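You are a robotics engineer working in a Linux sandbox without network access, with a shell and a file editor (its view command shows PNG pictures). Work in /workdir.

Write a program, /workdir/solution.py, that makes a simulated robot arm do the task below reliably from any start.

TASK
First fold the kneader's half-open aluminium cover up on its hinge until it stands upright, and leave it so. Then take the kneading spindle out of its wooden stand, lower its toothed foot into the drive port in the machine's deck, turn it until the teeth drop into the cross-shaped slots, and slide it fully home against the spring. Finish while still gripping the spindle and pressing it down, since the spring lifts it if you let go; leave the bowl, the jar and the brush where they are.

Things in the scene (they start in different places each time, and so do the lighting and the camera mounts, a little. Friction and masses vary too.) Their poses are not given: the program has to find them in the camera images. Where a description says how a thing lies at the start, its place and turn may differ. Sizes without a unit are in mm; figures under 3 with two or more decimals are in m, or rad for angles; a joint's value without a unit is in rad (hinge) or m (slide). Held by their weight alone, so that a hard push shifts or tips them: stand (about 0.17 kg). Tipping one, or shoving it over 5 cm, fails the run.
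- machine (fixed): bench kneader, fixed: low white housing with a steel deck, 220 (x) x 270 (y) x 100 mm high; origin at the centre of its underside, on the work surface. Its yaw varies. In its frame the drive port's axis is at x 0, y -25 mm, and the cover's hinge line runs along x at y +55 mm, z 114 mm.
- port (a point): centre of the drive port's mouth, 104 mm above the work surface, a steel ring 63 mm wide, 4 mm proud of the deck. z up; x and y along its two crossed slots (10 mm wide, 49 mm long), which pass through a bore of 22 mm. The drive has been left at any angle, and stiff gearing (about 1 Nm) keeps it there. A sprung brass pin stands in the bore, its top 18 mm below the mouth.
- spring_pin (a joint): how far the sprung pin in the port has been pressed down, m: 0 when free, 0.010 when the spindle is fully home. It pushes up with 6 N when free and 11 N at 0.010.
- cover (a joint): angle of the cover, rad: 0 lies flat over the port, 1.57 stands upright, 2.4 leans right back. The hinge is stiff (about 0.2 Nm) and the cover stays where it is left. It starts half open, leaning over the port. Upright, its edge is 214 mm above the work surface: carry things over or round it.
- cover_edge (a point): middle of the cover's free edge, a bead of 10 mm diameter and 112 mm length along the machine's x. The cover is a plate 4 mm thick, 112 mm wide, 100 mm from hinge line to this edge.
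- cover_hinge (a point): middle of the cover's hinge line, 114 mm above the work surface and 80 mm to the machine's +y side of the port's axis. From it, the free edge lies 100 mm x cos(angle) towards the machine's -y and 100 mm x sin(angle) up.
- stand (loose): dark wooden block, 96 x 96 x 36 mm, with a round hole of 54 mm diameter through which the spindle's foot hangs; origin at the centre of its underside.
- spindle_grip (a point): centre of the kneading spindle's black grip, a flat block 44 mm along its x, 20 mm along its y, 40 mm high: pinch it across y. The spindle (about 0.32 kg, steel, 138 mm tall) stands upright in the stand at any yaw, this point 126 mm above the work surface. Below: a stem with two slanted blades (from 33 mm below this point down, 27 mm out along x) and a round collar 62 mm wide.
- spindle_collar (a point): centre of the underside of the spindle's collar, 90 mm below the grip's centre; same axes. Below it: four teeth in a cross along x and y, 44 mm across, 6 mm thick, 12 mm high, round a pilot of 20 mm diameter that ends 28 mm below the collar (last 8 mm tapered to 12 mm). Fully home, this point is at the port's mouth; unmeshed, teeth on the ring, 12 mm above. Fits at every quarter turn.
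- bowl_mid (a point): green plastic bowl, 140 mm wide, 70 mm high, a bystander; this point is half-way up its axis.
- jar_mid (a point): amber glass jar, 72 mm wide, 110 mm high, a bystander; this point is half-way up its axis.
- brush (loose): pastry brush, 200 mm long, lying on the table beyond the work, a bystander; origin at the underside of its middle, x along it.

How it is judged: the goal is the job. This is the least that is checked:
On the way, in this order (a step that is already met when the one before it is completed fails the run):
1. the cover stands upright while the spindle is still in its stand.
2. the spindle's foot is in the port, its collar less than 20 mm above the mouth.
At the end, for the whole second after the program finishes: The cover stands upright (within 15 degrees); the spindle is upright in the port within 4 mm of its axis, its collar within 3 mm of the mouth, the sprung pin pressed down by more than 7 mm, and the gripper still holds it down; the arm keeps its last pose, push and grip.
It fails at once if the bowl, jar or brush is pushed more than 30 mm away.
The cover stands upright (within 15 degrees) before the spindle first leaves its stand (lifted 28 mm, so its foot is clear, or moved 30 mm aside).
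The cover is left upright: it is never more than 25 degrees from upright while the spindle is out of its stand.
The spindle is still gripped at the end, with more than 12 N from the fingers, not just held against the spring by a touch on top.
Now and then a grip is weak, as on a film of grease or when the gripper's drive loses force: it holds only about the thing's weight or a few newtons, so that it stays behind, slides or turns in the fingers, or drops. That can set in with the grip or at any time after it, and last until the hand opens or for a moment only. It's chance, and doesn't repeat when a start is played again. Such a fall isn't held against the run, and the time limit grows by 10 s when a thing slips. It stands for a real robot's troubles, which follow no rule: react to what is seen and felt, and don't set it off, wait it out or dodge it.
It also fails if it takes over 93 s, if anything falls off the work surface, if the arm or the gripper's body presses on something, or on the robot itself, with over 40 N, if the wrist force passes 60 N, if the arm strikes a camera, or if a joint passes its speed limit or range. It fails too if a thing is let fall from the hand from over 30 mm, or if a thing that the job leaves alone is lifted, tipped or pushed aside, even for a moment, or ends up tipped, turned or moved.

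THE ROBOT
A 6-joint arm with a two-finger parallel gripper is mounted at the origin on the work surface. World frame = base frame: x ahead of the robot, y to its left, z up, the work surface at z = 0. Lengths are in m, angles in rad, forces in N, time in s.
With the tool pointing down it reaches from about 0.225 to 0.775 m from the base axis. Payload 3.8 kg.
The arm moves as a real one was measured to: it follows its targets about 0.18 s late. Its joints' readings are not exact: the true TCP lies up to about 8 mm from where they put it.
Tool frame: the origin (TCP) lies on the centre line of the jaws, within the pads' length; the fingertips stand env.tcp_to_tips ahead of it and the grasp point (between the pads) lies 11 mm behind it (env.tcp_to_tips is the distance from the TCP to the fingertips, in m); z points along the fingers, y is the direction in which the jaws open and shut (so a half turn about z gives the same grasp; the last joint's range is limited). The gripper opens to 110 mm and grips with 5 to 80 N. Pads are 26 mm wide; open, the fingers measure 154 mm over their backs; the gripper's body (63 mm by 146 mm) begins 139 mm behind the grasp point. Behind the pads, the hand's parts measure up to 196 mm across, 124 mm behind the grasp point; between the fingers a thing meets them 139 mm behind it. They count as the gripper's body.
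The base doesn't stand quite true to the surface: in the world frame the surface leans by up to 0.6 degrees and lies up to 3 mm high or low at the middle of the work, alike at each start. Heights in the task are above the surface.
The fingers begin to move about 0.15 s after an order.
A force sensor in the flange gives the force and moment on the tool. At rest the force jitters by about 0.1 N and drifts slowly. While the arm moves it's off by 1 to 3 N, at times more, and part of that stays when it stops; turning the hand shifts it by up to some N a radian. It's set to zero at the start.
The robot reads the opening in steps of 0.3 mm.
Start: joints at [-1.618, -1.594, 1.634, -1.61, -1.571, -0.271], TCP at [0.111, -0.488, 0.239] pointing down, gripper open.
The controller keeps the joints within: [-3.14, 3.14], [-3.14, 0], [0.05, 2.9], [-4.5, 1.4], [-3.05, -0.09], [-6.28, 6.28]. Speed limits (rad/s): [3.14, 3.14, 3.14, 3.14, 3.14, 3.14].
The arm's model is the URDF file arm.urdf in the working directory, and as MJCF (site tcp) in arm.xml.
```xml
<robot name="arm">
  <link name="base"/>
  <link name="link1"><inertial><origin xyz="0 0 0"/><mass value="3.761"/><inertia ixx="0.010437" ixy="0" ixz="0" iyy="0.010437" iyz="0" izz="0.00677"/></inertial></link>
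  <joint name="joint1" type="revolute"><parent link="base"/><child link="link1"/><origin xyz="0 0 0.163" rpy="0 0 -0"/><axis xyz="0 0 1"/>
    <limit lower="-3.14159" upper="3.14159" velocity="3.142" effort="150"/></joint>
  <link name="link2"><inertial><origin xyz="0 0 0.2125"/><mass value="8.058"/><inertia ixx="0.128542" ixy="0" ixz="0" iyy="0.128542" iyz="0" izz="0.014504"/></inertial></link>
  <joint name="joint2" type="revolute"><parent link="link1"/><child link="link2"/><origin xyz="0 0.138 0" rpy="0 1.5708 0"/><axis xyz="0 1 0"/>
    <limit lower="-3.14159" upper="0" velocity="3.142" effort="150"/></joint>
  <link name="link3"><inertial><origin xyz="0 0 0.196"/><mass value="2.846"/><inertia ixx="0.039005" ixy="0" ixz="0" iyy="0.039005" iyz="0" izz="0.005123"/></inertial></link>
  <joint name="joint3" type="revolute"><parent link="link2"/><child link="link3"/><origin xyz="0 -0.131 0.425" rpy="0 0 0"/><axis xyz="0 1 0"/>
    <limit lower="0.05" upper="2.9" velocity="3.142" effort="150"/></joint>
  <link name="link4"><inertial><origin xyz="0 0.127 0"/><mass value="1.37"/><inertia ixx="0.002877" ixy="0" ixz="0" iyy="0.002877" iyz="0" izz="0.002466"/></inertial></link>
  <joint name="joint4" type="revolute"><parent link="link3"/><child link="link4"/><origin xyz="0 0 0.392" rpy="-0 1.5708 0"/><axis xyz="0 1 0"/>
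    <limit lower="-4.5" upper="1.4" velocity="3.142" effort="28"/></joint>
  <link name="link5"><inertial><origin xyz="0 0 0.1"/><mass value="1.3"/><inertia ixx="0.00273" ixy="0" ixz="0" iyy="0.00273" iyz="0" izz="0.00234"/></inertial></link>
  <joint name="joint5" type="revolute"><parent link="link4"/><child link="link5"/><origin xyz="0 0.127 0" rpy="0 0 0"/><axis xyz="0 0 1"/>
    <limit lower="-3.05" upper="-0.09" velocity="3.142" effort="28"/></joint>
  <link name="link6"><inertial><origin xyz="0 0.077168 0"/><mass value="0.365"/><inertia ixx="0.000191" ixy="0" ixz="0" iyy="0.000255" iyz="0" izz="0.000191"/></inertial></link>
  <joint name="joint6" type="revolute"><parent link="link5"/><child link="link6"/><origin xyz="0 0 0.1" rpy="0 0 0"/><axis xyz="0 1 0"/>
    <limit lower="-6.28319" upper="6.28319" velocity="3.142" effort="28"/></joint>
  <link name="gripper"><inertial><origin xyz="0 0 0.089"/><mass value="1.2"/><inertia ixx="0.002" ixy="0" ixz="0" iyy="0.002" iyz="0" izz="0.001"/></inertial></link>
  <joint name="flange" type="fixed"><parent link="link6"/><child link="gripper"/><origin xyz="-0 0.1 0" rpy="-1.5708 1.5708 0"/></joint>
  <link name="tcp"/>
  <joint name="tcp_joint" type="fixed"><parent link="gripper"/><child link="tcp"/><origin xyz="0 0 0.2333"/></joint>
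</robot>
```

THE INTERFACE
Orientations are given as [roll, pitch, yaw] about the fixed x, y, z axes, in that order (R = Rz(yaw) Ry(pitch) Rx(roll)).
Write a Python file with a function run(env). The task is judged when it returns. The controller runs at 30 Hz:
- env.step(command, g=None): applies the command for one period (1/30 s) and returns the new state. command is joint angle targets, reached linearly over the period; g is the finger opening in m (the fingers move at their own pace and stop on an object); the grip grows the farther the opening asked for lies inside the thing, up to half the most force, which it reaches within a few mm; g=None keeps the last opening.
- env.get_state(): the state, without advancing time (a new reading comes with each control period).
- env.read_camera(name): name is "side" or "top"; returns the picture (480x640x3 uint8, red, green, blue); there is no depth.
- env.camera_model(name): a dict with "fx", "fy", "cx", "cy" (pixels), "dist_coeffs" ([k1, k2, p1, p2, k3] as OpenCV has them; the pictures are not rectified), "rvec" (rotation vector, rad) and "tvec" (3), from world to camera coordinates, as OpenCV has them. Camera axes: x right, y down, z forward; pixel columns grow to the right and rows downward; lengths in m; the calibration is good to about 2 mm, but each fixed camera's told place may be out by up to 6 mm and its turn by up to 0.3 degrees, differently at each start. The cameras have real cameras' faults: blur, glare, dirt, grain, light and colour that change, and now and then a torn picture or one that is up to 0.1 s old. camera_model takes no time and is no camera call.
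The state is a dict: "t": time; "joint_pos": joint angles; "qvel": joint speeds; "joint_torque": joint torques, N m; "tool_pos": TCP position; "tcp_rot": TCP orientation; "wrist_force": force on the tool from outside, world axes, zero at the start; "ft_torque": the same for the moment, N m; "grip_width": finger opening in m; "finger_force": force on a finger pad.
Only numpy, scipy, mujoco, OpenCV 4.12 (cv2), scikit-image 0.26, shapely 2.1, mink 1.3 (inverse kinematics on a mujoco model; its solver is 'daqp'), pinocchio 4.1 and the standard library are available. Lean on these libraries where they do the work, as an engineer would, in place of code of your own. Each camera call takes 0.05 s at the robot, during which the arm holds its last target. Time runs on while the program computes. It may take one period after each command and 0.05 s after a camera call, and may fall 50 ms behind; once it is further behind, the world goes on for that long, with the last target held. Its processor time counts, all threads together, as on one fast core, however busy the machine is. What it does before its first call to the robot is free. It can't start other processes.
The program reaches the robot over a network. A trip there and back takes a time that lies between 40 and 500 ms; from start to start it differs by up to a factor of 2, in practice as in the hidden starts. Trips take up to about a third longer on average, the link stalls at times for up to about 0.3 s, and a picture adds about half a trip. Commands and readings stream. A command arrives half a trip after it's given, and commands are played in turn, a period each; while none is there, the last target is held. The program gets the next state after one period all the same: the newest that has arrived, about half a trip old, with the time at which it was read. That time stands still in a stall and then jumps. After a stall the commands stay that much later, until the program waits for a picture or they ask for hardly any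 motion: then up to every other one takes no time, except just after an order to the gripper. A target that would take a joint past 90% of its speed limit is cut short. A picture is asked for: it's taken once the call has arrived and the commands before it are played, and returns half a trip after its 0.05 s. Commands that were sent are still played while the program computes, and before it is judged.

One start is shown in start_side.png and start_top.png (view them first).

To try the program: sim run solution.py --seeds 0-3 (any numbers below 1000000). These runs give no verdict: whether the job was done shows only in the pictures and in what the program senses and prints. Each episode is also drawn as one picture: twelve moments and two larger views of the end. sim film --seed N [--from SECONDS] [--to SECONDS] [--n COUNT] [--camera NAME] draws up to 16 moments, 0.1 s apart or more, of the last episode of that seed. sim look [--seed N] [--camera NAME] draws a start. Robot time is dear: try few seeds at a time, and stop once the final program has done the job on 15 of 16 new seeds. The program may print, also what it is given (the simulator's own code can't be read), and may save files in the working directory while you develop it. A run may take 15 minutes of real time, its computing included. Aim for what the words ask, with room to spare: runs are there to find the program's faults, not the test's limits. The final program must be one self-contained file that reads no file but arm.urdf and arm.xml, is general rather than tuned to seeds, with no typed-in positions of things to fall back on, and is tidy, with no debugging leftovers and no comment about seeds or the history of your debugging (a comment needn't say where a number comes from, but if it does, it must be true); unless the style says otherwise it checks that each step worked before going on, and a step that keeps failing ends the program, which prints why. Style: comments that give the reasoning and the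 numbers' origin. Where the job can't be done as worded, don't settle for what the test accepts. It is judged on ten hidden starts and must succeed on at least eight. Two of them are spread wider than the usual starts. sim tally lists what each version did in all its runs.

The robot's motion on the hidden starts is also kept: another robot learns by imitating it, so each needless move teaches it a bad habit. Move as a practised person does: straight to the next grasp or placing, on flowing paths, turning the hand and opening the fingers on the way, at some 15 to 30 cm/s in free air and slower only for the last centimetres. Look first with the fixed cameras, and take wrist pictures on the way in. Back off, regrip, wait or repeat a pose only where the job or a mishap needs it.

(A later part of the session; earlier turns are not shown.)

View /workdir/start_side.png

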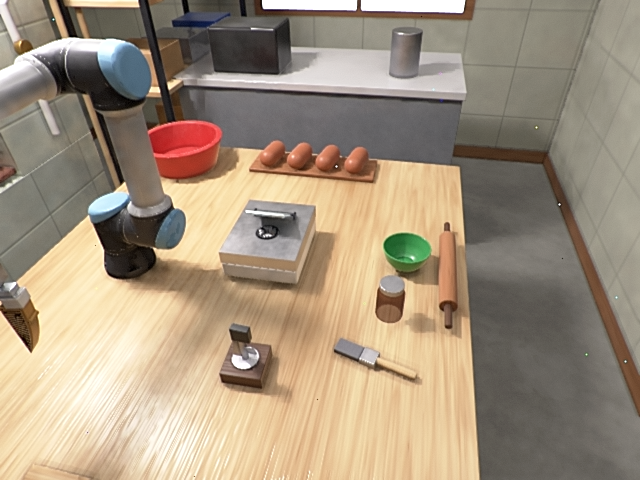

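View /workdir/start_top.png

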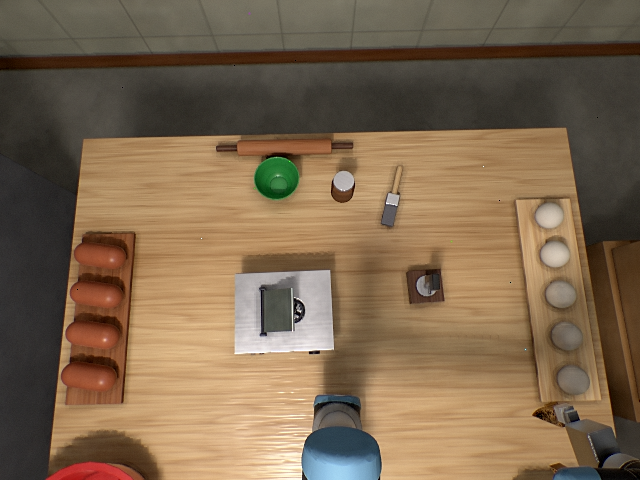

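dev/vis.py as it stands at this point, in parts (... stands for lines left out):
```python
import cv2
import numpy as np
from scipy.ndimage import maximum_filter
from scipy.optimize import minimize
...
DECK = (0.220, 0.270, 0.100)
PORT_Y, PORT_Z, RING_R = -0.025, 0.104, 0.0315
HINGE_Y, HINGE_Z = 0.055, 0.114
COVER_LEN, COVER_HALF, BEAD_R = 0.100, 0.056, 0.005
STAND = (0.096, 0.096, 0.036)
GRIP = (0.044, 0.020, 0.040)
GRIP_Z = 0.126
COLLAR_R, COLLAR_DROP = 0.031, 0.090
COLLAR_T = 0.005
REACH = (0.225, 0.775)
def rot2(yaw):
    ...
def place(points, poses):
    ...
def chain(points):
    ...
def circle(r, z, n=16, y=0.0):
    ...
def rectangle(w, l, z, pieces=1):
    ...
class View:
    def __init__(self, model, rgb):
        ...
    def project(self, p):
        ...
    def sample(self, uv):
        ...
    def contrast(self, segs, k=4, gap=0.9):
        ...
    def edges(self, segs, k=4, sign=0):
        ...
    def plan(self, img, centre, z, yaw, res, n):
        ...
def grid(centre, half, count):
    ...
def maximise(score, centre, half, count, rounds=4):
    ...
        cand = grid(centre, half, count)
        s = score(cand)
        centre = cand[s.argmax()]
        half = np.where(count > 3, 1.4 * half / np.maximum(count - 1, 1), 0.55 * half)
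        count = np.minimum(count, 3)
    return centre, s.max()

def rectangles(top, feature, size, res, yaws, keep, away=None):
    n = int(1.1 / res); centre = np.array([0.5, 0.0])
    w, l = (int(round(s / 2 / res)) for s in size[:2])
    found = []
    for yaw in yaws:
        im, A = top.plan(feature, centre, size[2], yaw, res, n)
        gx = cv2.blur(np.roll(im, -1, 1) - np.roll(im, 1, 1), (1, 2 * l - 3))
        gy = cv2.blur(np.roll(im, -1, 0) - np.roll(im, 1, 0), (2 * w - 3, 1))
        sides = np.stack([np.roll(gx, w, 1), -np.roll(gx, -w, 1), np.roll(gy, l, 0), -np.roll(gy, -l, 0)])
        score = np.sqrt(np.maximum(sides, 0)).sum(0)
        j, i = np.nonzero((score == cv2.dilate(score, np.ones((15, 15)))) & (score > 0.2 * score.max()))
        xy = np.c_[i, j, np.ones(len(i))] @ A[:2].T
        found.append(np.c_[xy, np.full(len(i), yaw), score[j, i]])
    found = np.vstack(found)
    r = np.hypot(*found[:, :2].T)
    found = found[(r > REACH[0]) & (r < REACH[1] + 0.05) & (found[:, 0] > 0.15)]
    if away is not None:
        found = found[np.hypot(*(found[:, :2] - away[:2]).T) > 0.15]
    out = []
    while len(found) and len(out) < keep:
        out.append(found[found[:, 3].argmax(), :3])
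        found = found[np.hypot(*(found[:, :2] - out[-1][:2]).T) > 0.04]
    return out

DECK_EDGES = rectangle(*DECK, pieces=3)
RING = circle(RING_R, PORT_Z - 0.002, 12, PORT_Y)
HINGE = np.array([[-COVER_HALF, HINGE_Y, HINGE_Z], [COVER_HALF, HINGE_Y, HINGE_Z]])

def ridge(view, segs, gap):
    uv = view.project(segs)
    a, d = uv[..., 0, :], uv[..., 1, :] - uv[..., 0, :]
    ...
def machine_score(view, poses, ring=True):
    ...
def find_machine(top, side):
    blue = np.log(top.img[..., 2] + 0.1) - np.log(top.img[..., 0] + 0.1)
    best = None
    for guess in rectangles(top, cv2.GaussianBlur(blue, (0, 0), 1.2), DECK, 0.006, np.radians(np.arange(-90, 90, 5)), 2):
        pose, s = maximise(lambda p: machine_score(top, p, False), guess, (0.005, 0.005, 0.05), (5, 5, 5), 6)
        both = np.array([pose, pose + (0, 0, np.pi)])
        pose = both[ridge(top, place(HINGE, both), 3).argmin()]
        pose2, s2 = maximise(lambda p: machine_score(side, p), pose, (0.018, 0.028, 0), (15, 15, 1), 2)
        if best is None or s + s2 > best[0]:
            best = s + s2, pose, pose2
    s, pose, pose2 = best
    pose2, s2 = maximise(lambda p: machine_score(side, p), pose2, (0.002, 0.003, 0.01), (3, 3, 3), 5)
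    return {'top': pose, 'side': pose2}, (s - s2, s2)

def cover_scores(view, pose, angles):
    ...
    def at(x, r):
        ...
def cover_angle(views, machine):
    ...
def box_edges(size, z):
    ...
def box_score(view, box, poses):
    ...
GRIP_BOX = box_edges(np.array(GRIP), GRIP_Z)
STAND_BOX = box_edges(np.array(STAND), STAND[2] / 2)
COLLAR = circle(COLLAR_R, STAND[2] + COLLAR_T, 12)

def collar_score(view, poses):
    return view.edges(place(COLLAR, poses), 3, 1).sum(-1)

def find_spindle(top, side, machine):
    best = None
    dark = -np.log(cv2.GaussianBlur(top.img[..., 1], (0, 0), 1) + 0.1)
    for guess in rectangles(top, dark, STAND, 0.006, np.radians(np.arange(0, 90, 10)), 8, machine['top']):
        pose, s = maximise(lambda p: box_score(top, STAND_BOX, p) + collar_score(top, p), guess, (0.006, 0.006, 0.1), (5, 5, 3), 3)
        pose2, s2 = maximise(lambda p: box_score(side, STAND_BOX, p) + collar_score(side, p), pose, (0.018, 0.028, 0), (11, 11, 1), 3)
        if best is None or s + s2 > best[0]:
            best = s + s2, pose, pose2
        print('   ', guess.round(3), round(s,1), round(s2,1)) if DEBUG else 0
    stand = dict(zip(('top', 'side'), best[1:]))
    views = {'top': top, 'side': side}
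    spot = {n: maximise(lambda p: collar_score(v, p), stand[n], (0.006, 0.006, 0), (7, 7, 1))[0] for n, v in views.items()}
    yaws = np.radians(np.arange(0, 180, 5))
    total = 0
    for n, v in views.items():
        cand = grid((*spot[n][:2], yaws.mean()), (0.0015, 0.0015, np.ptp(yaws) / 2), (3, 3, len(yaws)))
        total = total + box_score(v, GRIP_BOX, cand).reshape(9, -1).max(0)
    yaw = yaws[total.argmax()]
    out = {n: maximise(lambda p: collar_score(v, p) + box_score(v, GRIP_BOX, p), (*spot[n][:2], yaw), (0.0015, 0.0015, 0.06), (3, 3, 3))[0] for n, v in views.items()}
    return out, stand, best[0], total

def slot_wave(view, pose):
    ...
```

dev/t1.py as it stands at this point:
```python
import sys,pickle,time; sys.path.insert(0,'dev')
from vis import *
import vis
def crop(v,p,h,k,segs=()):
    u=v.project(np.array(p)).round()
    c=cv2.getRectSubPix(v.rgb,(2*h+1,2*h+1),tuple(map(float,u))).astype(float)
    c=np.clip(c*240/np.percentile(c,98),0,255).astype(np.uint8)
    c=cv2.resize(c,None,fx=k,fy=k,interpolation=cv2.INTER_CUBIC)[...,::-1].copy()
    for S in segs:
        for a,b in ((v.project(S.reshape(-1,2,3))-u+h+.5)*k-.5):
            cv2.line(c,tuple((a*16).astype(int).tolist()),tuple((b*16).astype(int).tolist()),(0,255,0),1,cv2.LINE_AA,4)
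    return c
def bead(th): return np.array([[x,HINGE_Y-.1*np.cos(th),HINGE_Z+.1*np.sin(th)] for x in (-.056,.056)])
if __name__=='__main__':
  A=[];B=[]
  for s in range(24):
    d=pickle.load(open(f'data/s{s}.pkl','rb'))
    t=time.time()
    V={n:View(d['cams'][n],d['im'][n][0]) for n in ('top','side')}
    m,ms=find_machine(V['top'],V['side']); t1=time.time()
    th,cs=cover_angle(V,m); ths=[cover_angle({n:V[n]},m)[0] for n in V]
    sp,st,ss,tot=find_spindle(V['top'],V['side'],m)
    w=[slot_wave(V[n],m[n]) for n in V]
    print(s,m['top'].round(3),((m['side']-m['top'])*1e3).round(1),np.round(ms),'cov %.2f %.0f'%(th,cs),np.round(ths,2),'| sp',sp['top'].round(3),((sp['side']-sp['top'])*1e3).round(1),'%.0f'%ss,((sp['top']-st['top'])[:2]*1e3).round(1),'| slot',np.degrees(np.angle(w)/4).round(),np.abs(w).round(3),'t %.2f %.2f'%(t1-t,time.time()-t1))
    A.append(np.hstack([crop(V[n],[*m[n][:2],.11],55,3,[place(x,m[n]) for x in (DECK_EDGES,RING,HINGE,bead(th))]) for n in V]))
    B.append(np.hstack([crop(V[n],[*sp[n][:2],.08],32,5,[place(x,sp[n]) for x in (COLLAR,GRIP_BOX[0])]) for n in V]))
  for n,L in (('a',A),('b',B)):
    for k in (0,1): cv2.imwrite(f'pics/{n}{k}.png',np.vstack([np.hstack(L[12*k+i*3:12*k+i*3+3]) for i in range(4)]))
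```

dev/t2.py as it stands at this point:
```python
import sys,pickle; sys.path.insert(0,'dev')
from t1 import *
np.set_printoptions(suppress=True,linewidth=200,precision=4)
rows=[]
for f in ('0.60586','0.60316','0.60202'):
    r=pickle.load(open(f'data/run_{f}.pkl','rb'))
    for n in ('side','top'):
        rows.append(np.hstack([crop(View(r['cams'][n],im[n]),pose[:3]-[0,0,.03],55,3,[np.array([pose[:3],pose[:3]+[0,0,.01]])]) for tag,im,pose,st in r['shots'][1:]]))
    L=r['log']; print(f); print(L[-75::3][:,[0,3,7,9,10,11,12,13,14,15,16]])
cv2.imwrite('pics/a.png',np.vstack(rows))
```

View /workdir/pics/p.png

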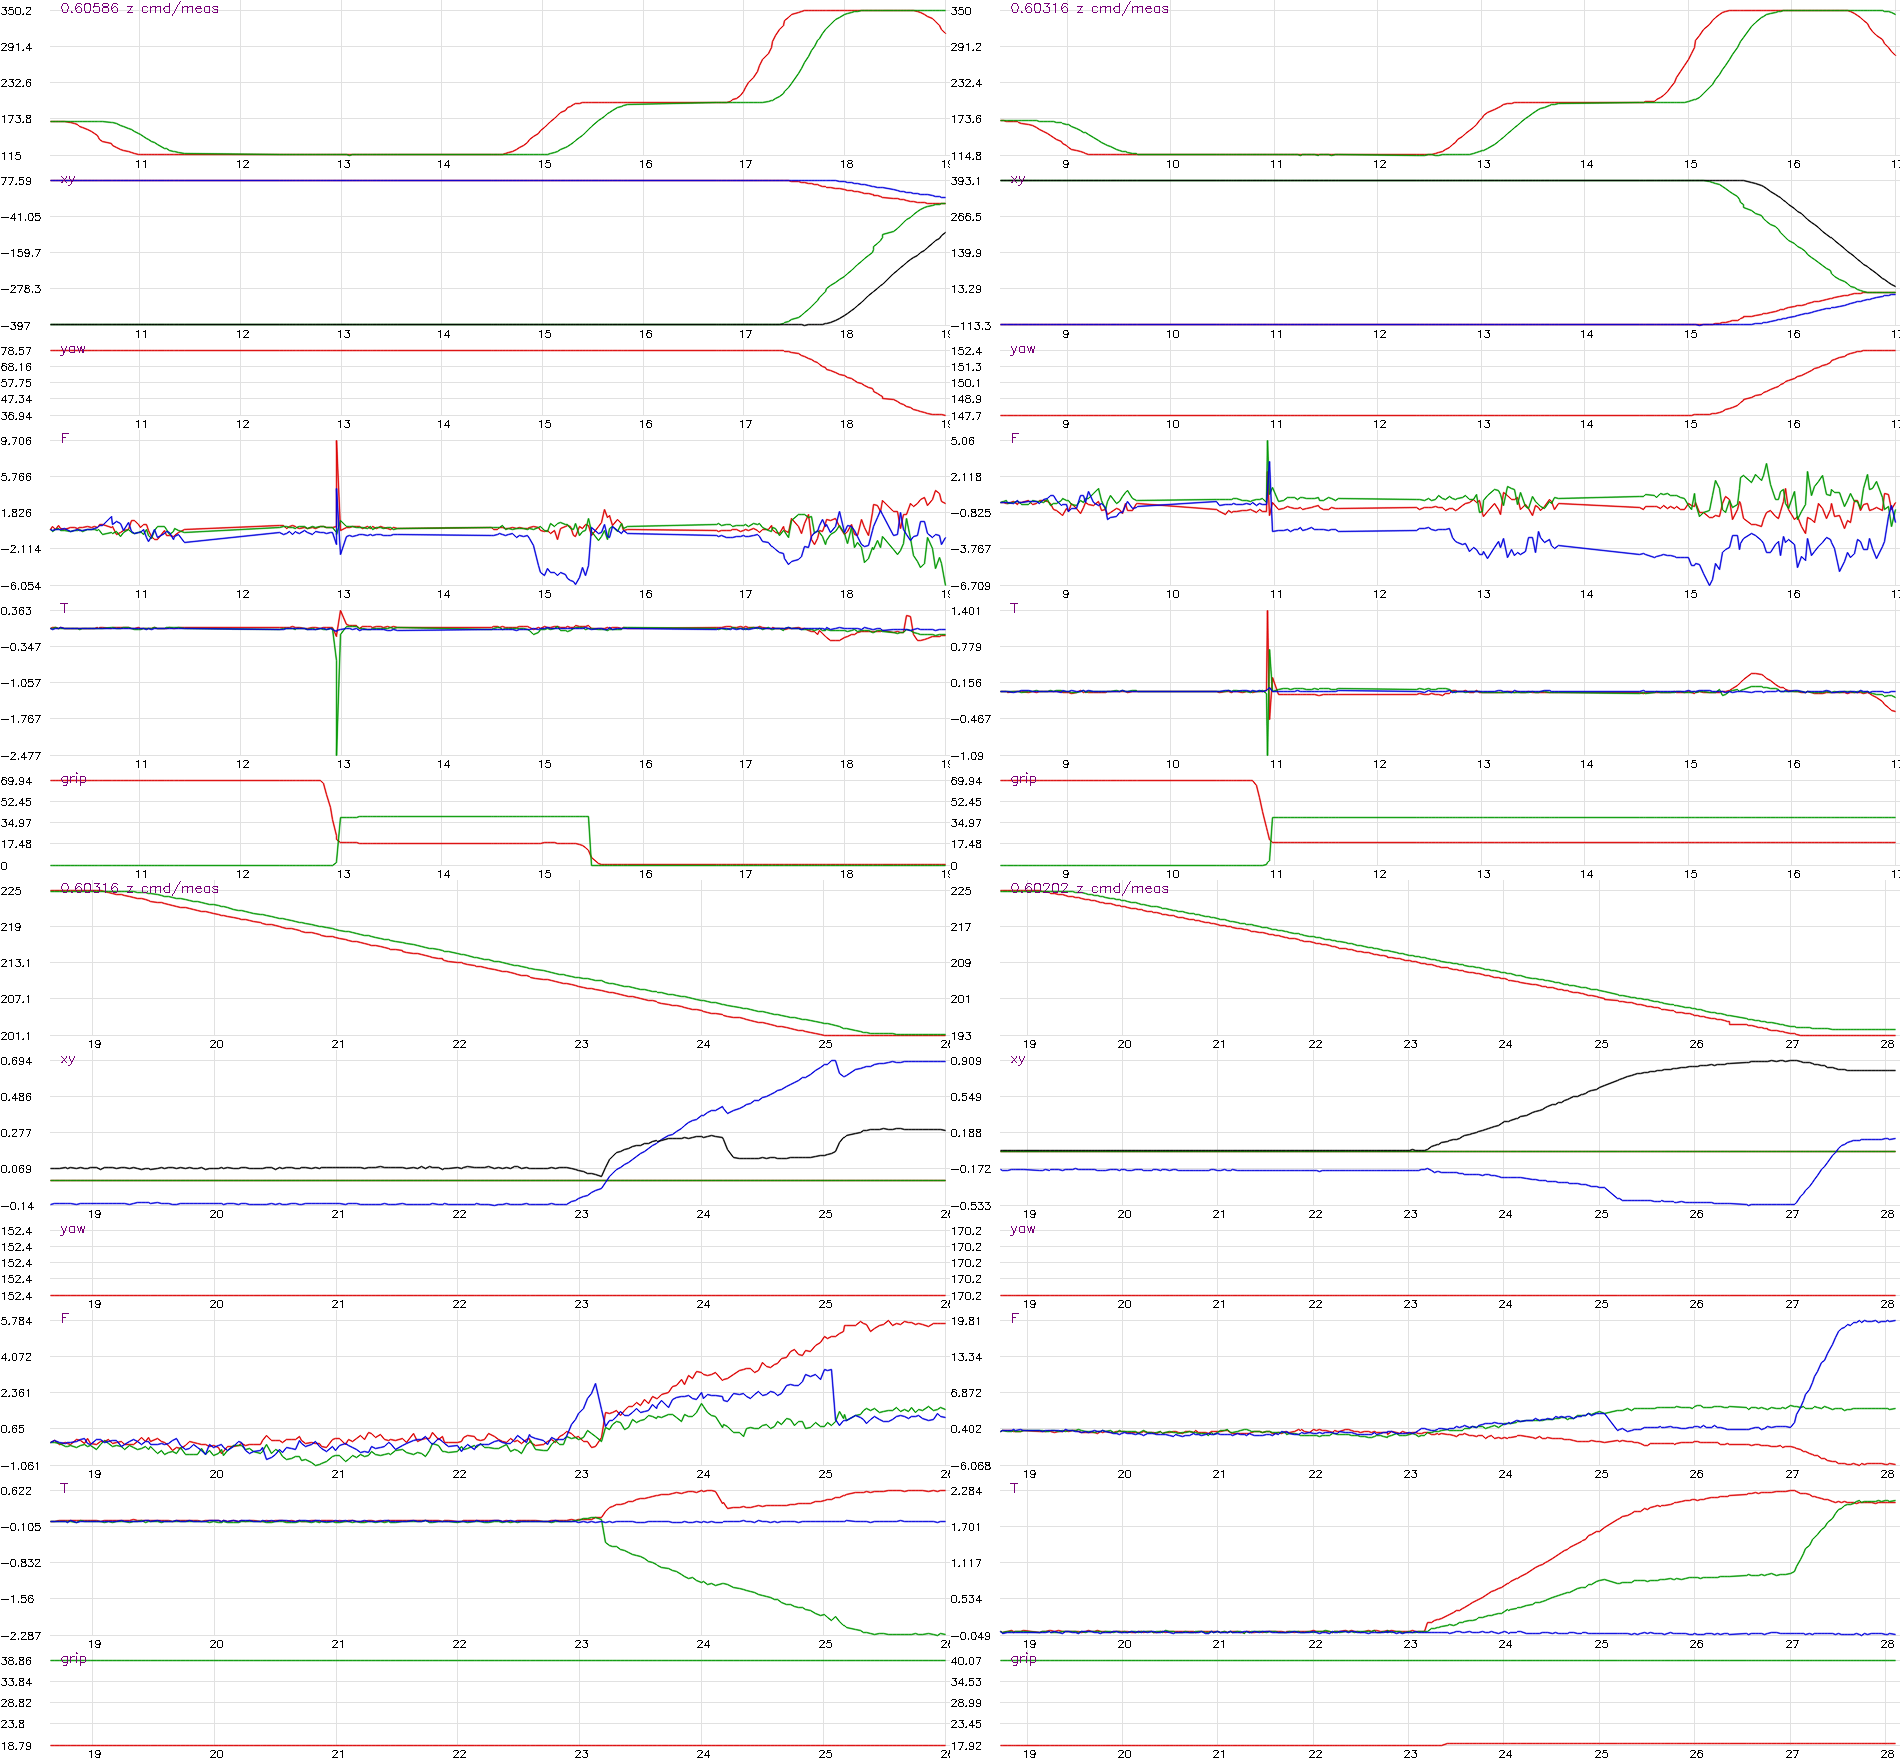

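```bash
cd /workdir; python - <<'E'
s=open('dev/vis.py').read()
a=s.index("def find_spindle"); b=s.index("    stand = dict(zip")
s=s[:a]+'''def dark_blobs(views, machine, keep):
    res, n = 0.006, 190
    total = 0
    for view in views:
        im, A = view.plan(np.log(view.img[..., 1] + 0.05), np.array([0.5, 0.0]), 0.03, 0, res, n)
        inner = cv2.blur(im, (15, 15))
        around = np.stack([np.roll(cv2.blur(im, (5, 5)), np.round(14 * rot2(a)[0]).astype(int), (0, 1)) for a in np.arange(8) * np.pi / 4])
        total = total + np.sqrt(np.maximum(np.sort(around, 0)[1] - inner, 0))
    j, i = np.nonzero(total == cv2.dilate(total, np.ones((11, 11))))
    xy = np.c_[i, j, np.ones(len(i))] @ A[:2].T
    r = np.hypot(*xy.T)
    ok = (r > REACH[0]) & (r < REACH[1] + 0.05) & (xy[:, 0] > 0.15) & (np.hypot(*(xy - machine[:2]).T) > 0.15)
    if DEBUG: print(np.sort(total[j, i][ok])[::-1][:4].round(2))
    return xy[ok][np.argsort(-total[j, i][ok])[:keep]]

def find_spindle(top, side, machine):
    best = None
    for guess in dark_blobs((top, side), machine['top'], 3):
        pose, s = maximise(lambda p: box_score(top, STAND_BOX, p) + collar_score(top, p), (*guess, 0), (0.02, 0.02, 0.7), (9, 9, 9), 4)
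        pose2, s2 = maximise(lambda p: box_score(side, STAND_BOX, p) + collar_score(side, p), pose, (0.018, 0.028, 0), (11, 11, 1), 3)
        if best is None or s + s2 > best[0]:
            best = s + s2, pose, pose2
        print('   ', guess.round(3), (pose[:2]-guess).round(3), round(s,1), round(s2,1)) if DEBUG else 0
'''+s[b:]
open('dev/vis.py','w').write(s)
E
python - <<'E'
import sys,pickle; sys.path.insert(0,'dev')
import vis; from vis import *
vis.DEBUG=True
for s in range(24):
    d=pickle.load(open(f'data/s{s}.pkl','rb'))
    V={n:View(d['cams'][n],d['im'][n][0]) for n in ('top','side')}
    m,ms=find_machine(V['top'],V['side']);print(s,end=' ');find_spindle(V['top'],V['side'],m)
np.set_printoptions(suppress=True,precision=1,linewidth=200)
for f in ('0.60586','0.60316','0.60202'):
    r=pickle.load(open(f'data/run_{f}.pkl','rb'))
    for tag,im,pose,st in r['shots'][1:4]:
        v=View(r['cams']['side'],im['side'])
        p,s=maximise(lambda p: collar_score(v,p), r['sp']['side'],(.012,.012,0),(13,13,1),5)
        print(f,tag,(p-r['sp']['side'])[:2]*1e3,s,'jaw dir',np.array([np.sin(pose[3]),-np.cos(pose[3])]),(st['tool_pos']-pose[:3])*1e3)
E
```

```text
0 [0.88 0.78 0.58 0.56]
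    [ 0.599 -0.201] [-0.009  0.019] 70.9 85.1
    [ 0.755 -0.057] [0.026 0.011] 23.0 24.0
    [0.473 0.099] [-0.021 -0.018] 13.1 19.2
1 [0.98 0.8  0.72 0.5 ]
    [0.443 0.231] [-0.022  0.02 ] 59.1 60.2
    [0.719 0.201] [ 0.026 -0.026] 32.5 33.6
    [ 0.749 -0.015] [0.026 0.008] 41.8 22.6
2 [1.13 1.06 0.91 0.61]
    [ 0.611 -0.183] [0.006 0.025] 81.4 86.7
    [ 0.761 -0.033] [ 0.008 -0.013] 40.0 25.9
    [0.791 0.183] [-0.019 -0.019] 39.3 34.5
3 [1.36 0.78 0.75 0.71]
    [0.389 0.159] [-0.002  0.02 ] 73.9 63.3
    [ 0.773 -0.027] [ 0.021 -0.014] 26.2 22.1
    [ 0.791 -0.063] [0.012 0.022] 32.9 24.9
4 [0.85 0.58 0.55 0.54]
    [ 0.563 -0.135] [-0.01   0.013] 56.6 67.4
    [0.761 0.003] [0.023 0.01 ] 24.8 26.7
    [ 0.551 -0.549] [-0.009  0.019] 23.2 14.4
5 [1.31 0.82 0.79 0.6 ]
    [0.425 0.183] [-0.008  0.017] 69.1 76.1
    [0.755 0.045] [ 0.014 -0.014] 28.7 23.0
    [0.761 0.201] [ 0.018 -0.022] 29.6 44.2
6 [1.19 0.79 0.62 0.51]
    [ 0.509 -0.237] [-0.003  0.008] 81.3 94.5
    [0.797 0.021] [ 0.016 -0.007] 38.8 24.7
    [ 0.671 -0.135] [0.015 0.021] 22.9 26.0
7 [1.34 0.66 0.66 0.61]
    [0.455 0.081] [0.006 0.01 ] 96.0 74.4
    [0.683 0.141] [ 0.007 -0.003] 25.7 16.7
    [ 0.725 -0.009] [0.018 0.011] 29.0 15.8
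8 [1.34 0.81 0.81 0.79]
    [ 0.455 -0.273] [-0.004 -0.001] 87.9 91.7
    [ 0.725 -0.045] [0.019 0.006] 45.8 20.6
    [0.797 0.021] [0.001 0.001] 23.1 23.3
9 [0.96 0.7  0.55 0.49]
    [0.527 0.159] [-0.013  0.018] 60.3 77.1
    [0.749 0.045] [ 0.018 -0.024] 48.8 22.7
    [0.821 0.063] [0.017 0.004] 27.4 26.6
10 [0.85 0.82 0.69 0.67]
    [ 0.455 -0.171] [-0.002  0.013] 80.1 56.4
    [ 0.497 -0.213] [-0.014 -0.014] 32.4 21.6
    [ 0.731 -0.213] [-0.008 -0.012] 21.7 20.3
11 [0.82 0.73 0.5  0.5 ]
    [ 0.443 -0.297] [-0.012  0.012] 47.4 81.0
    [ 0.731 -0.027] [0.01  0.002] 44.5 21.3
    [ 0.569 -0.027] [-0.023  0.021] 15.6 17.8
12 [0.84 0.77 0.63 0.53]
    [ 0.791 -0.039] [0.02  0.001] 41.5 21.8
    [0.533 0.279] [0.004 0.007] 59.7 60.8
    [0.335 0.003] [0.02  0.017] 18.0 21.0
13 [0.97 0.75 0.61 0.55]
    [0.551 0.207] [0.    0.025] 24.8 47.3
    [0.761 0.159] [-0.014  0.021] 17.5 32.9
    [ 0.749 -0.057] [ 0.024 -0.021] 19.4 18.9
14 [0.77 0.71 0.67 0.66]
    [ 0.467 -0.393] [-0.018  0.013] 27.6 25.3
    [0.641 0.207] [-0.002  0.015] 58.9 58.6
    [ 0.743 -0.051] [ 0.014 -0.017] 27.1 24.3
15 [0.95 0.83 0.71 0.5 ]
    [ 0.557 -0.357] [0.005 0.007] 75.2 111.0
    [ 0.743 -0.045] [ 0.025 -0.001] 27.9 24.8
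    [ 0.515 -0.285] [-0.015 -0.024] 22.4 36.3
16 [1.02 0.82 0.54 0.52]
    [0.407 0.207] [0.006 0.007] 63.8 59.5
    [ 0.779 -0.009] [ 0.008 -0.009] 47.6 27.6
    [ 0.683 -0.195] [-0.006  0.012] 19.4 33.5
17 [0.64 0.58 0.54 0.42]
    [ 0.629 -0.231] [-0.025  0.023] 60.1 60.0
    [ 0.695 -0.003] [ 0.018 -0.021] 19.8 26.5
    [0.821 0.081] [-0.007  0.013] 22.0 18.6
18 [0.86 0.56 0.48 0.41]
    [ 0.425 -0.189] [-0.022  0.001] 77.1 69.8
    [0.785 0.039] [0.022 0.005] 29.0 13.5
    [ 0.467 -0.543] [-0.008  0.013] 22.8 10.8
19 [1.19 0.95 0.77 0.63]
    [0.419 0.141] [ 0.001 -0.003] 77.8 54.2
    [ 0.785 -0.051] [ 0.018 -0.006] 36.9 22.0
    [0.419 0.207] [-0.001 -0.019] 28.8 31.2
20 [0.94 0.7  0.6  0.48]
    [0.491 0.099] [-0.02   0.007] 64.6 69.0
    [ 0.713 -0.021] [0.022 0.008] 28.7 21.6
    [0.737 0.027] [ 0.017 -0.025] 31.9 18.7
21 [1.26 0.77 0.61 0.53]
    [ 0.449 -0.141] [0.006 0.019] 83.2 86.6
    [ 0.695 -0.009] [-0.021  0.013] 21.8 23.0
    [ 0.701 -0.237] [ 0.016 -0.015] 18.4 23.4
22 [0.97 0.92 0.69 0.64]
    [0.479 0.021] [0.002 0.024] 39.9 69.9
    [ 0.779 -0.063] [ 0.021 -0.009] 28.9 25.7
    [0.725 0.063] [-0.001  0.009] 22.3 19.3
23 [1.23 0.89 0.78 0.55]
    [ 0.629 -0.171] [0.003 0.01 ] 77.0 99.9
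    [ 0.755 -0.051] [-0.017 -0.011] 19.3 21.4
    [0.383 0.075] [-0.021  0.018] 27.3 15.0
0.60586 pre [-0.3 -0.8] 25.57069798150444 jaw dir [ 1.  -0.2] [ 0. -0.  0.]
0.60586 around [-0.3 -0.8] 25.68635206494552 jaw dir [ 1.  -0.2] [-0. -0.  0.]
0.60586 held [-2.8  0. ] 26.044860129506038 jaw dir [ 1.  -0.2] [-0.  0. -0.]
0.60316 pre [-0.4  0. ] 13.528018168689439 jaw dir [0.5 0.8] [-0. -0.  0.]
0.60316 around [-0.4  0. ] 13.342030031006104 jaw dir [0.5 0.8] [-0. -0. -0.]
0.60316 held [-2. -2.] 14.336598777549465 jaw dir [0.5 0.8] [-0.2 -0.1 -0.2]
0.60202 pre [ 1.1 -0.4] 26.546133756138296 jaw dir [0.4 0.9] [ 0. -0.  0.]
0.60202 around [ 0.5 -1.7] 25.982690571626883 jaw dir [0.4 0.9] [-0.  0.  0.]
0.60202 held [-0.3 -3.8] 27.918218826203276 jaw dir [0.4 0.9] [-0.1  0.  -0.2]
```

```bash
cd /workdir; sim film --seed 0 --from 14.7 --to 15.8 --n 12 --camera side; python - <<'E'
import pickle,numpy as np
np.set_printoptions(suppress=True,precision=4,linewidth=200)
L=pickle.load(open('data/run_0.60586.pkl','rb'))['log']
print(L[(L[:,0]>14.6)&(L[:,0]<15.9)][:,[0,3,7,11,15,16]])
E
```

```text
picture: /workdir/pics/part_0_0.png
[[14.6333  0.1171  0.115  -0.3867  0.0179 40.0044]
 [14.6667  0.1187  0.115  -0.2499  0.0179 40.0045]
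 [14.7     0.1209  0.115  -0.1981  0.0179 40.0044]
 [14.7417  0.1237  0.115  -0.5757  0.0179 40.0044]
 [14.775   0.1271  0.115  -0.4502  0.0179 40.0044]
 [14.8167  0.1311  0.115  -0.4685  0.0179 40.0044]
 [14.85    0.1354  0.115  -0.3771  0.0179 40.0044]
 [14.875   0.1401  0.115  -0.7061  0.0179 40.0045]
 [14.9083  0.145   0.115  -1.5007  0.0179 40.0036]
 [14.9583  0.15    0.1151 -3.6681  0.0179 40.0029]
 [14.9833  0.155   0.1152 -4.395   0.0179 40.0024]
 [15.0167  0.16    0.1156 -4.7814  0.0182 40.0024]
 [15.05    0.165   0.1163 -4.0377  0.0182 40.0025]
 [15.0833  0.17    0.1174 -4.461   0.0182 40.0003]
 [15.1167  0.1749  0.1189 -4.4788  0.0182 40.0005]
 [15.15    0.1796  0.121  -4.7531  0.0179 39.9974]
 [15.1833  0.1839  0.1233 -4.4466  0.0179 39.9989]
 [15.225   0.1879  0.1267 -4.6891  0.0179 39.999 ]
 [15.25    0.1913  0.129  -5.0579  0.0176 39.9975]
 [15.275   0.1941  0.1316 -5.2711  0.0176 39.997 ]
 [15.3083  0.1963  0.1354 -5.4367  0.0173 39.9955]
 [15.3333  0.1979  0.1384 -5.7594  0.0173 39.9935]
 [15.3667  0.1989  0.1428 -4.9894  0.0168 39.9874]
 [15.4     0.1996  0.1473 -3.888   0.0162 39.9708]
 [15.4333  0.1999  0.152  -4.7128  0.0144 39.9024]
 [15.4583  0.2     0.1555 -3.6457  0.0116 39.5909]
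 [15.4917  0.2     0.1604  0.4603  0.0058  0.    ]
 [15.5583  0.2     0.1702 -0.215   0.0014  0.    ]
 [15.5917  0.2     0.1748 -0.0322  0.0006  0.    ]
 [15.6167  0.2     0.178   0.7862  0.0006  0.    ]
 [15.65    0.2     0.1821 -0.5253  0.0006  0.    ]
 [15.6667  0.2     0.1839 -0.5861  0.0006  0.    ]
 [15.7     0.2     0.1874  0.5847  0.0006  0.    ]
 [15.75    0.2     0.1916  0.1477  0.0006  0.    ]
 [15.7833  0.2     0.1938 -0.1594  0.0006  0.    ]
 [15.8083  0.2     0.1951  0.1712  0.0006  0.    ]
 [15.8417  0.2     0.1965 -0.15    0.0006  0.    ]]
```

View /workdir/pics/part_0_0.png

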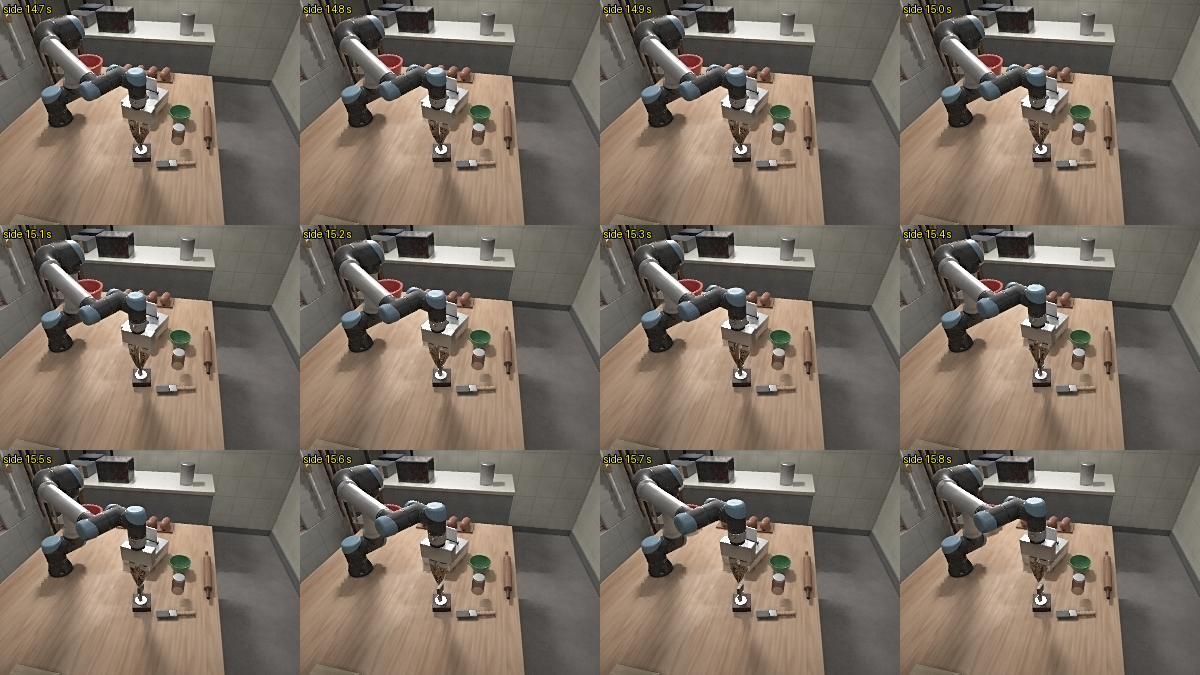

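```bash
cd /workdir; python - <<'E'
s=open('dev/vis.py').read()
a=s.index("def rectangles("); b=s.index("DECK_EDGES =")
s=s[:a]+'''def rectangles(top, feature, size, centre, span, yaws):
    res = 0.006
    w, l = (int(round(s / 2 / res)) for s in size[:2])
    rim = max(w, l) + 2
    n = int(2 * span / res) + 2 * rim
    found = []
    for yaw in yaws:
        im, A = top.plan(feature, centre, size[2], yaw, res, n)
        gx = cv2.blur(np.roll(im, -1, 1) - np.roll(im, 1, 1), (1, 2 * l - 3))
        gy = cv2.blur(np.roll(im, -1, 0) - np.roll(im, 1, 0), (2 * w - 3, 1))
        sides = np.stack([np.roll(gx, w, 1), -np.roll(gx, -w, 1), np.roll(gy, l, 0), -np.roll(gy, -l, 0)])
        score = np.sqrt(np.maximum(sides[:, rim:-rim, rim:-rim], 0)).sum(0)
        found.append(peaks(score, A @ [[1, 0, rim], [0, 1, rim], [0, 0, 1]], yaw))
    found = np.vstack(found)
    return found[np.argsort(-found[:, 3]), :3]

def peaks(score, A, yaw=0.0):
    j, i = np.nonzero((score == cv2.dilate(score, np.ones((11, 11)))) & (score > 0))
    xy = np.c_[i, j, np.ones(len(i))] @ A[:2].T
    r = np.hypot(*xy.T)
    return np.c_[xy, np.full(len(i), yaw), score[j, i]][(r > REACH[0]) & (r < REACH[1] + 0.05) & (xy[:, 0] > 0.15)]

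def distinct(poses, keep):
    out = []
    while len(poses) and len(out) < keep:
        out.append(poses[0])
        poses = poses[np.hypot(*(poses[:, :2] - poses[0, :2]).T) > 0.04]
    return out

'''+s[b:]
s=s.replace("rectangles(top, cv2.GaussianBlur(blue, (0, 0), 1.2), DECK, 0.006, np.radians(np.arange(-90, 90, 5)), 2)","distinct(rectangles(top, cv2.GaussianBlur(blue, (0, 0), 1.2), DECK, np.array([.5, 0]), 0.5, np.radians(np.arange(-90, 90, 5))), 2)")
s=s.replace("""    for guess in dark_blobs((top, side), machine['top'], 3):
        pose, s = maximise(lambda p: box_score(top, STAND_BOX, p) + collar_score(top, p), (*guess, 0), (0.02, 0.02, 0.7), (9, 9, 9), 4)
""","""    dark = -np.log(cv2.GaussianBlur(top.img[..., 1], (0, 0), 1) + 0.1)
    for guess in dark_blobs((top, side), machine['top'], 5):
        near = rectangles(top, dark, STAND, guess, 0.045, np.radians(np.arange(0, 90, 10)))
        if not len(near): continue
        pose, s = maximise(lambda p: box_score(top, STAND_BOX, p) + collar_score(top, p), near[0], (0.006, 0.006, 0.1), (5, 5, 3), 3)
""")
open('dev/vis.py','w').write(s)
E
python dev/t1.py | cut -d'|' -f2,4
cat > dev/job.py <<'E'
class Failure(Exception): pass
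class Slip(Exception): pass
K_Z=11500.; C_Z=1/35000.; LEVER=0.37; C_XY=0.0005
class Job:
    def __init__(self, env):
        self.env=env; self.arm=Arm(env); self.shots=[]; self.info={}
        self.cams={n:env.camera_model(n) for n in ('side','top')}
    def look(self,name,tag):
        im=self.env.read_camera(name); self.shots.append((tag,name,im,self.arm.pose.copy(),self.env.get_state()))
        return View(self.cams[name],im)
    def say(self,*a): print('%.1f'%self.arm.state['t'],*[np.round(x,4) if isinstance(x,(float,np.ndarray)) else x for x in a])
    def fuse(self,p):
        w=np.array([.4,.2,.5]); return p['top']+w*(p['side']-p['top'])
    def survey(self):
        V={n:self.look(n,'start') for n in ('top','side')}
        self.m,_=find_machine(V['top'],V['side']); self.th,_=cover_angle(V,self.m); self.sp=find_spindle(V['top'],V['side'],self.m)[0]
        self.M=self.fuse(self.m); self.S=self.fuse(self.sp)
        self.waves=[slot_wave(V['side'],self.m['side'])]
        self.info.update(m=self.m,sp=self.sp,th=self.th,M=self.M,S=self.S)
    def cover(self):
        arm,M,th=self.arm,self.M,self.th
        yaw=nearest(M[2],arm.pose[3]+.6,np.pi)
        def at(th,gap=0,dz=0):
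            return np.r_[place(np.array([[0,HINGE_Y-.1*np.cos(th)-BEAD_R-gap+.055,HINGE_Z+.1*np.sin(th)-.014+dz]]),M)[0,0],yaw]
        arm.move([(at(th,.028,.06),.3),(at(th,.022),.15),(at(th),.08)]+[(at(a),.08) for a in np.linspace(th,np.pi/2,8)[1:]],.11)
        arm.hold(.1)
        v=self.look('side','cover'); a=cover_angle({'side':v},self.m); self.say('cover',np.array(a)); self.info['cover']=a
        self.waves.append(slot_wave(v,self.m['side']))
        return [(at(np.pi/2,.012,.055),.15)]
    def grasp(self,legs):
        arm,S=self.arm,self.S
        gy=nearest(S[2],arm.pose[3],np.pi)
        path=arm.path(legs+[(np.r_[S[:2],.225,gy],.3),(np.r_[S[:2],.16,gy],.2),(np.r_[S[:2],GRIP_Z-.011,gy],.1)])
        for k,p in enumerate(path): arm.step(p,.11 if k<25 else .06)
        for g in np.linspace(.06,.012,14): arm.step(arm.pose,g)
        arm.hold(.2,0.)
        v=self.look('side','held')
        arm.hold(.1)
        p,s=maximise(lambda p: collar_score(v,p), self.sp['side'],(.012,.012,0),(13,13,1),5)
        jaw=np.array([np.sin(gy),-np.cos(gy)])
        self.shift=jaw*(jaw@(p-self.sp['side'])[:2])
        self.say('held',(p-self.sp['side'])[:2],self.shift,arm.state['grip_width'],arm.state['finger_force'])
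        self.drop=arm.state['tool_pos'][2]-STAND[2]
        self.info.update(shift=self.shift,drop=self.drop,grasp=arm.pose.copy())
    def carry(self):
        arm=self.arm
        port=place(np.array([[0,PORT_Y,PORT_Z]]),self.m['top'])[0,0]
        aim=arm.pose[:2]+port[:2]-self.sp['top'][:2]-self.shift
        slot=np.angle(sum(self.waves))/4
        yaw=nearest(slot,arm.pose[3],np.pi/2); self.dir=1 if yaw>arm.pose[3] else -1
        yaw-=self.dir*np.radians(13)
        self.info.update(slot=slot,aim=aim,waves=self.waves)
        a=arm.pose.copy(); tip=self.drop+.028
        line=np.linspace(a[:2],aim,40); bead=place(np.array([[x,HINGE_Y,0] for x in np.linspace(-.056,.056,9)]),self.M)[0,:,:2]
        over=np.linalg.norm(line[:,None]-bead,axis=-1).min()<.07
        u=(aim-a[:2])/np.linalg.norm(aim-a[:2]); H=.245 if over else .16
        legs=[(np.r_[a[:2],tip+.075,a[3]],.15),(np.r_[a[:2]+.03*u,tip+.15,a[3]],.28)]
        if over: legs.append((np.r_[a[:2]+.1*u,tip+H,a[3]+.2*(yaw-a[3])],.28))
        legs+=[(np.r_[aim-.015*u,tip+H,yaw],.28),(np.r_[aim,tip+PORT_Z+.035,yaw],.2),(np.r_[aim,tip+PORT_Z+.008,yaw],.06)]
        for p in arm.path(legs):
            if arm.step(p)['grip_width']<.012: raise Slip
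        arm.hold(.15)
        self.look('side','hover')
    def load(self):
        s=self.arm.state; T=s['ft_torque']-self.T0
        return np.array([-T[1]/LEVER,T[0]/LEVER,s['wrist_force'][2]-self.F0[2],T[2]])
    def height(self): return self.arm.state['tool_pos'][2]-self.drop-PORT_Z
    def feel(self,push,floor,turn=0,slide=None):
        arm=self.arm; s=arm.state; f=self.load(); p=arm.pose.copy(); at=s['tool_pos']
        n=np.hypot(*f[:2])
        if slide is not None: p[:2]=slide
        elif n>.5: p[:2]+=np.clip(.12*(at[:2]+C_XY*f[:2]*(1-.5/n)-p[:2]),-.0003,.0003)
        rest=at[2]+C_Z*f[2]
        goal=max(rest-.003,min(floor+self.drop+PORT_Z,rest-push/K_Z))
        p[2]+=np.clip(.4*(goal-p[2]),-.012*DT,.012*DT)
        yaw=nearest(s['tcp_rot'][2],p[3],2*np.pi)
        if turn: p[3]+=turn*np.clip(np.radians(7)-turn*(p[3]-yaw),0,.35*DT)
        elif abs(f[3])>.15: p[3]+=np.clip(.1*f[3],-.1,.1)*DT
        arm.step(p)
        if arm.state['grip_width']<.012: raise Slip
        return self.load()
    def sink(self):
        n=0
        while n<3:
            f=self.feel(11,.011); n=n+1 if f[2]>7 else 0
            if self.height()<-.008: raise Failure('no contact')
        self.say('contact',self.height(),f)
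    def seat(self):
        arm=self.arm
        R=[]
        for _ in range(4): R.append(arm.step(arm.pose))
        self.F0=np.mean([r['wrist_force'] for r in R],0); self.T0=np.mean([r['ft_torque'] for r in R],0)
        self.info['hover']=arm.state['tool_pos'].copy()
        self.sink()
        if self.height()>.02:
            self.look('side','miss'); h0=self.height(); c=arm.pose[:2].copy(); a=0
            while self.height()>h0-.001:
                r=.007*a/2/np.pi
                if r>.014: raise Failure('no bore')
                a+=.012*DT/np.hypot(r,.007/2/np.pi)
                self.feel(6,1,slide=c+r*np.array([np.cos(a),np.sin(a)]))
            self.say('spiral',r); self.sink()
        h0=self.height(); y0=arm.pose[3]; self.info.update(h0=h0,contact=arm.state['tool_pos'].copy(),cload=self.load())
        f=self.load()
        while self.height()>h0-.0015 and abs(f[3])<.45:
            f=self.feel(11,1,self.dir if f[2]>5 else 0)
            if abs(arm.pose[3]-y0)>2: raise Failure('no slot')
        self.say('meshed',np.degrees(arm.pose[3]-y0),f); self.info['mesh']=arm.state['tcp_rot'][2]
        n=0
        while n<10:
            f=self.feel(20,h0-.013); n=n+1 if f[2]>16 else 0
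            if self.height()<h0-.025: raise Failure('slid')
        self.say('home',self.height(),h0-self.height(),f,arm.state['tool_pos'][:2]-self.info['aim'],np.degrees(arm.pose[3]-y0))
        self.info.update(home=arm.state['tool_pos'].copy(),hload=f)
        self.look('side','home')
    def do(self):
        self.survey(); legs=self.cover()
        for k in range(3):
            self.grasp(legs)
            try: self.carry(); break
            except Slip:
                self.say('slip'); arm=self.arm; p=arm.pose.copy(); p[2]=max(p[2],.25); legs=[(p,.2)]
                arm.hold(.3,.06); v=self.look('side','lost')
                if maximise(lambda p: collar_score(v,p), self.sp['side'],(.012,.012,0),(13,13,1),5)[1]<8: raise Failure('dropped')
        self.seat()
def run(env):
    job=Job(env)
    try: job.do()
    except (Failure,Slip) as e: job.say('FAIL',repr(e)); job.look('side','fail')
    finally:
        tag='%.5f'%abs(job.cams['top']['tvec'][1]); print('tag',tag)
        pickle.dump(dict(cams=job.cams,shots=job.shots,info=job.info,log=np.array(job.arm.log)),open('/workdir/data/run_%s.pkl'%tag,'wb'))
E
cat > dev/go.sh <<'E'
cd /workdir; sim run $1 --seeds $2 > dev/last.log; cat dev/last.log | grep -v -e drawn -e '^    tag'
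python - <<'P'
import re,os
for s,tag in re.findall(r'seed (\d+): (?:(?!\nseed).)*?tag ([\d.]+)',open('dev/last.log').read(),re.S): os.rename(f'data/run_{tag}.pkl',f'data/run_{s}.pkl')
P
E
mkdir -p data/old; mv data/run_* data/old; cat dev/vis.py dev/mot.py dev/job.py > dev/ex.py; bash dev/go.sh dev/ex.py 0-3
```

```text
 sp [ 0.59  -0.182  1.369] [-1.4 -2.5 18.8] 156 [ 0.2 -0.5] 
 sp [0.42  0.25  2.652] [   5.   -11.9 -214.1] 119 [-0.2 -0.4] 
 sp [ 0.616 -0.159  2.662] [ 4.8  4.1 57.8] 167 [-0.7  0.7] 
 sp [0.387 0.178 2.898] [   8.8   -0.6 -139.3] 138 [ 0.2 -1.2] 
 sp [ 0.552 -0.123  2.739] [   3.3   -7.2 -163. ] 123 [-0.7 -1.6] 
 sp [0.418 0.203 2.477] [  -3.7   -3.3 -181.1] 146 [1.6 3. ] 
 sp [ 0.506 -0.23   1.537] [  1.5   6.2 121.1] 175 [-1.5  0.5] 
 sp [0.461 0.091 2.441] [  -0.7    0.5 -153. ] 171 [0.3 0. ] 
 sp [ 0.452 -0.274  1.876] [ 0.3 -2.5  8.9] 179 [1. 0.] 
 sp [0.513 0.177 2.216] [  -8.3   -2.9 -171.1] 137 [-1.8  0.4] 
 sp [ 0.452 -0.157  0.809] [   2.3    5.3 -212.3] 138 [-0.4  0.2] 
 sp [ 0.431 -0.285 -0.008] [  6.5  -0.9 -43. ] 129 [-0.8  1.1] 
 sp [0.535 0.287 1.547] [ -2.4  -7.8 111.2] 121 [-1.9  0.5] 
 sp [0.541 0.248 1.511] [ 8.6 12.  74.8] 104 [-8.6  5.7] 
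 sp [0.618 0.212 0.16 ] [21.3 -4.7 -3.3] 94 [-4.9 -5. ] 
 sp [ 0.563 -0.35   2.787] [ -0.3  -1.4 -28.1] 183 [ 1.6 -2.4] 
 sp [0.413 0.213 2.565] [  7.6  -3.5 -88.1] 123 [ 0.6 -1.7] 
 sp [ 0.605 -0.209  2.128] [   6.8   -6.2 -144.1] 121 [ 0.  -0.2] 
 sp [ 0.403 -0.19   0.55 ] [-1.6  4.   1.1] 144 [ 0.3 -0.7] 
 sp [0.42  0.139 3.027] [ -1.8  -8.5 -94.1] 132 [ 0.2 -0.6] 
 sp [0.47  0.105 2.943] [ 3.7 -6.5 50. ] 133 [-0.6 -0.6] 
 sp [ 0.456 -0.122  1.342] [-7.9 -9.2 -6. ] 171 [1.2 0.2] 
 sp [0.481 0.045 0.128] [ 0.   5.8 80. ] 110 [0.6 0.8] 
 sp [ 0.631 -0.163  1.7  ] [ -3.8  -0.4 105.2] 177 [ 0.6 -1.9] 
seed 0: ran (26.04 s, 0.1 s of it while the program computed)
  peaks (forces smoothed over 0.04 s; joint_speed as a share of its limit): {'wrist_N': 14.0, 'joint_speed': 0.29}
  printed:
    5.8 cover [ 1.56   21.0599]
    10.9 held [-0.0026 -0.0002] [-0.0025  0.0005] 0.0185 39.0884
    19.2 contact 0.0116 [-1.6596 -0.8193  9.4228  0.0255]
    20.7 meshed 15.7035 [-0.1662 -0.0085 -0.142  -0.0223]
    24.0 home -0.0006 0.0122 [-2.00050e+00 -3.55200e-01  1.79514e+01 -1.28000e-02] [ 0.0002 -0.0004] 15.7035
seed 1: ran (24.17 s, 0.14 s of it while the program computed)
  peaks (forces smoothed over 0.04 s; joint_speed as a share of its limit): {'wrist_N': 17.06, 'joint_speed': 0.5}
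  printed:
    5.0 cover [ 1.63   21.1836]
    9.1 held [-0.0009 -0.001 ] [-0.0008 -0.0011] 0.0185 39.5261
    17.7 contact 0.0121 [-0.0867 -0.2514  9.3667  0.0098]
    19.3 meshed -17.837 [ 1.0985 -1.2917 -0.0993  0.0597]
    22.4 home -0.0 0.0121 [-1.5065  1.0392 16.7614  0.0277] [ 0.003  -0.0021] -17.837
seed 2: ran (22.99 s, 0.15 s of it while the program computed)
  peaks (forces smoothed over 0.04 s; joint_speed as a share of its limit): {'wrist_N': 14.66, 'joint_speed': 0.27}
  printed:
    5.6 cover [ 0.59   12.8497]
    10.0 held [-0.0012 -0.0046] [-0.0021 -0.0042] 0.0179 39.9999
    17.0 contact 0.0116 [-2.069  -0.4392  9.346   0.0143]
    18.2 meshed 15.9912 [-0.5788  0.0089  0.6297  0.0015]
    21.3 home -0.0006 0.0122 [-2.3089  0.081  17.3183 -0.0642] [-0.0031 -0.0005] 15.9912
seed 3: ran (28.19 s, 0.15 s of it while the program computed)
  peaks (forces smoothed over 0.04 s; joint_speed as a share of its limit): {'wrist_N': 15.94, 'joint_speed': 0.36}
  printed:
    4.4 cover [ 0.7    14.0291]
    8.7 held [-0.0032 -0.0063] [-0.0022 -0.0067] 0.0182 40.0
    17.4 contact 0.0128 [ 0.2443  1.9769  8.2467 -0.0167]
    18.1 meshed 11.957 [-0.4046  1.6122  6.69   -0.029 ]
    26.4 home -0.0119 0.0246 [-2.01230e+00  1.59890e+00  1.94508e+01 -1.62000e-02] [0.0016 0.0018] 11.957
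4 run
```

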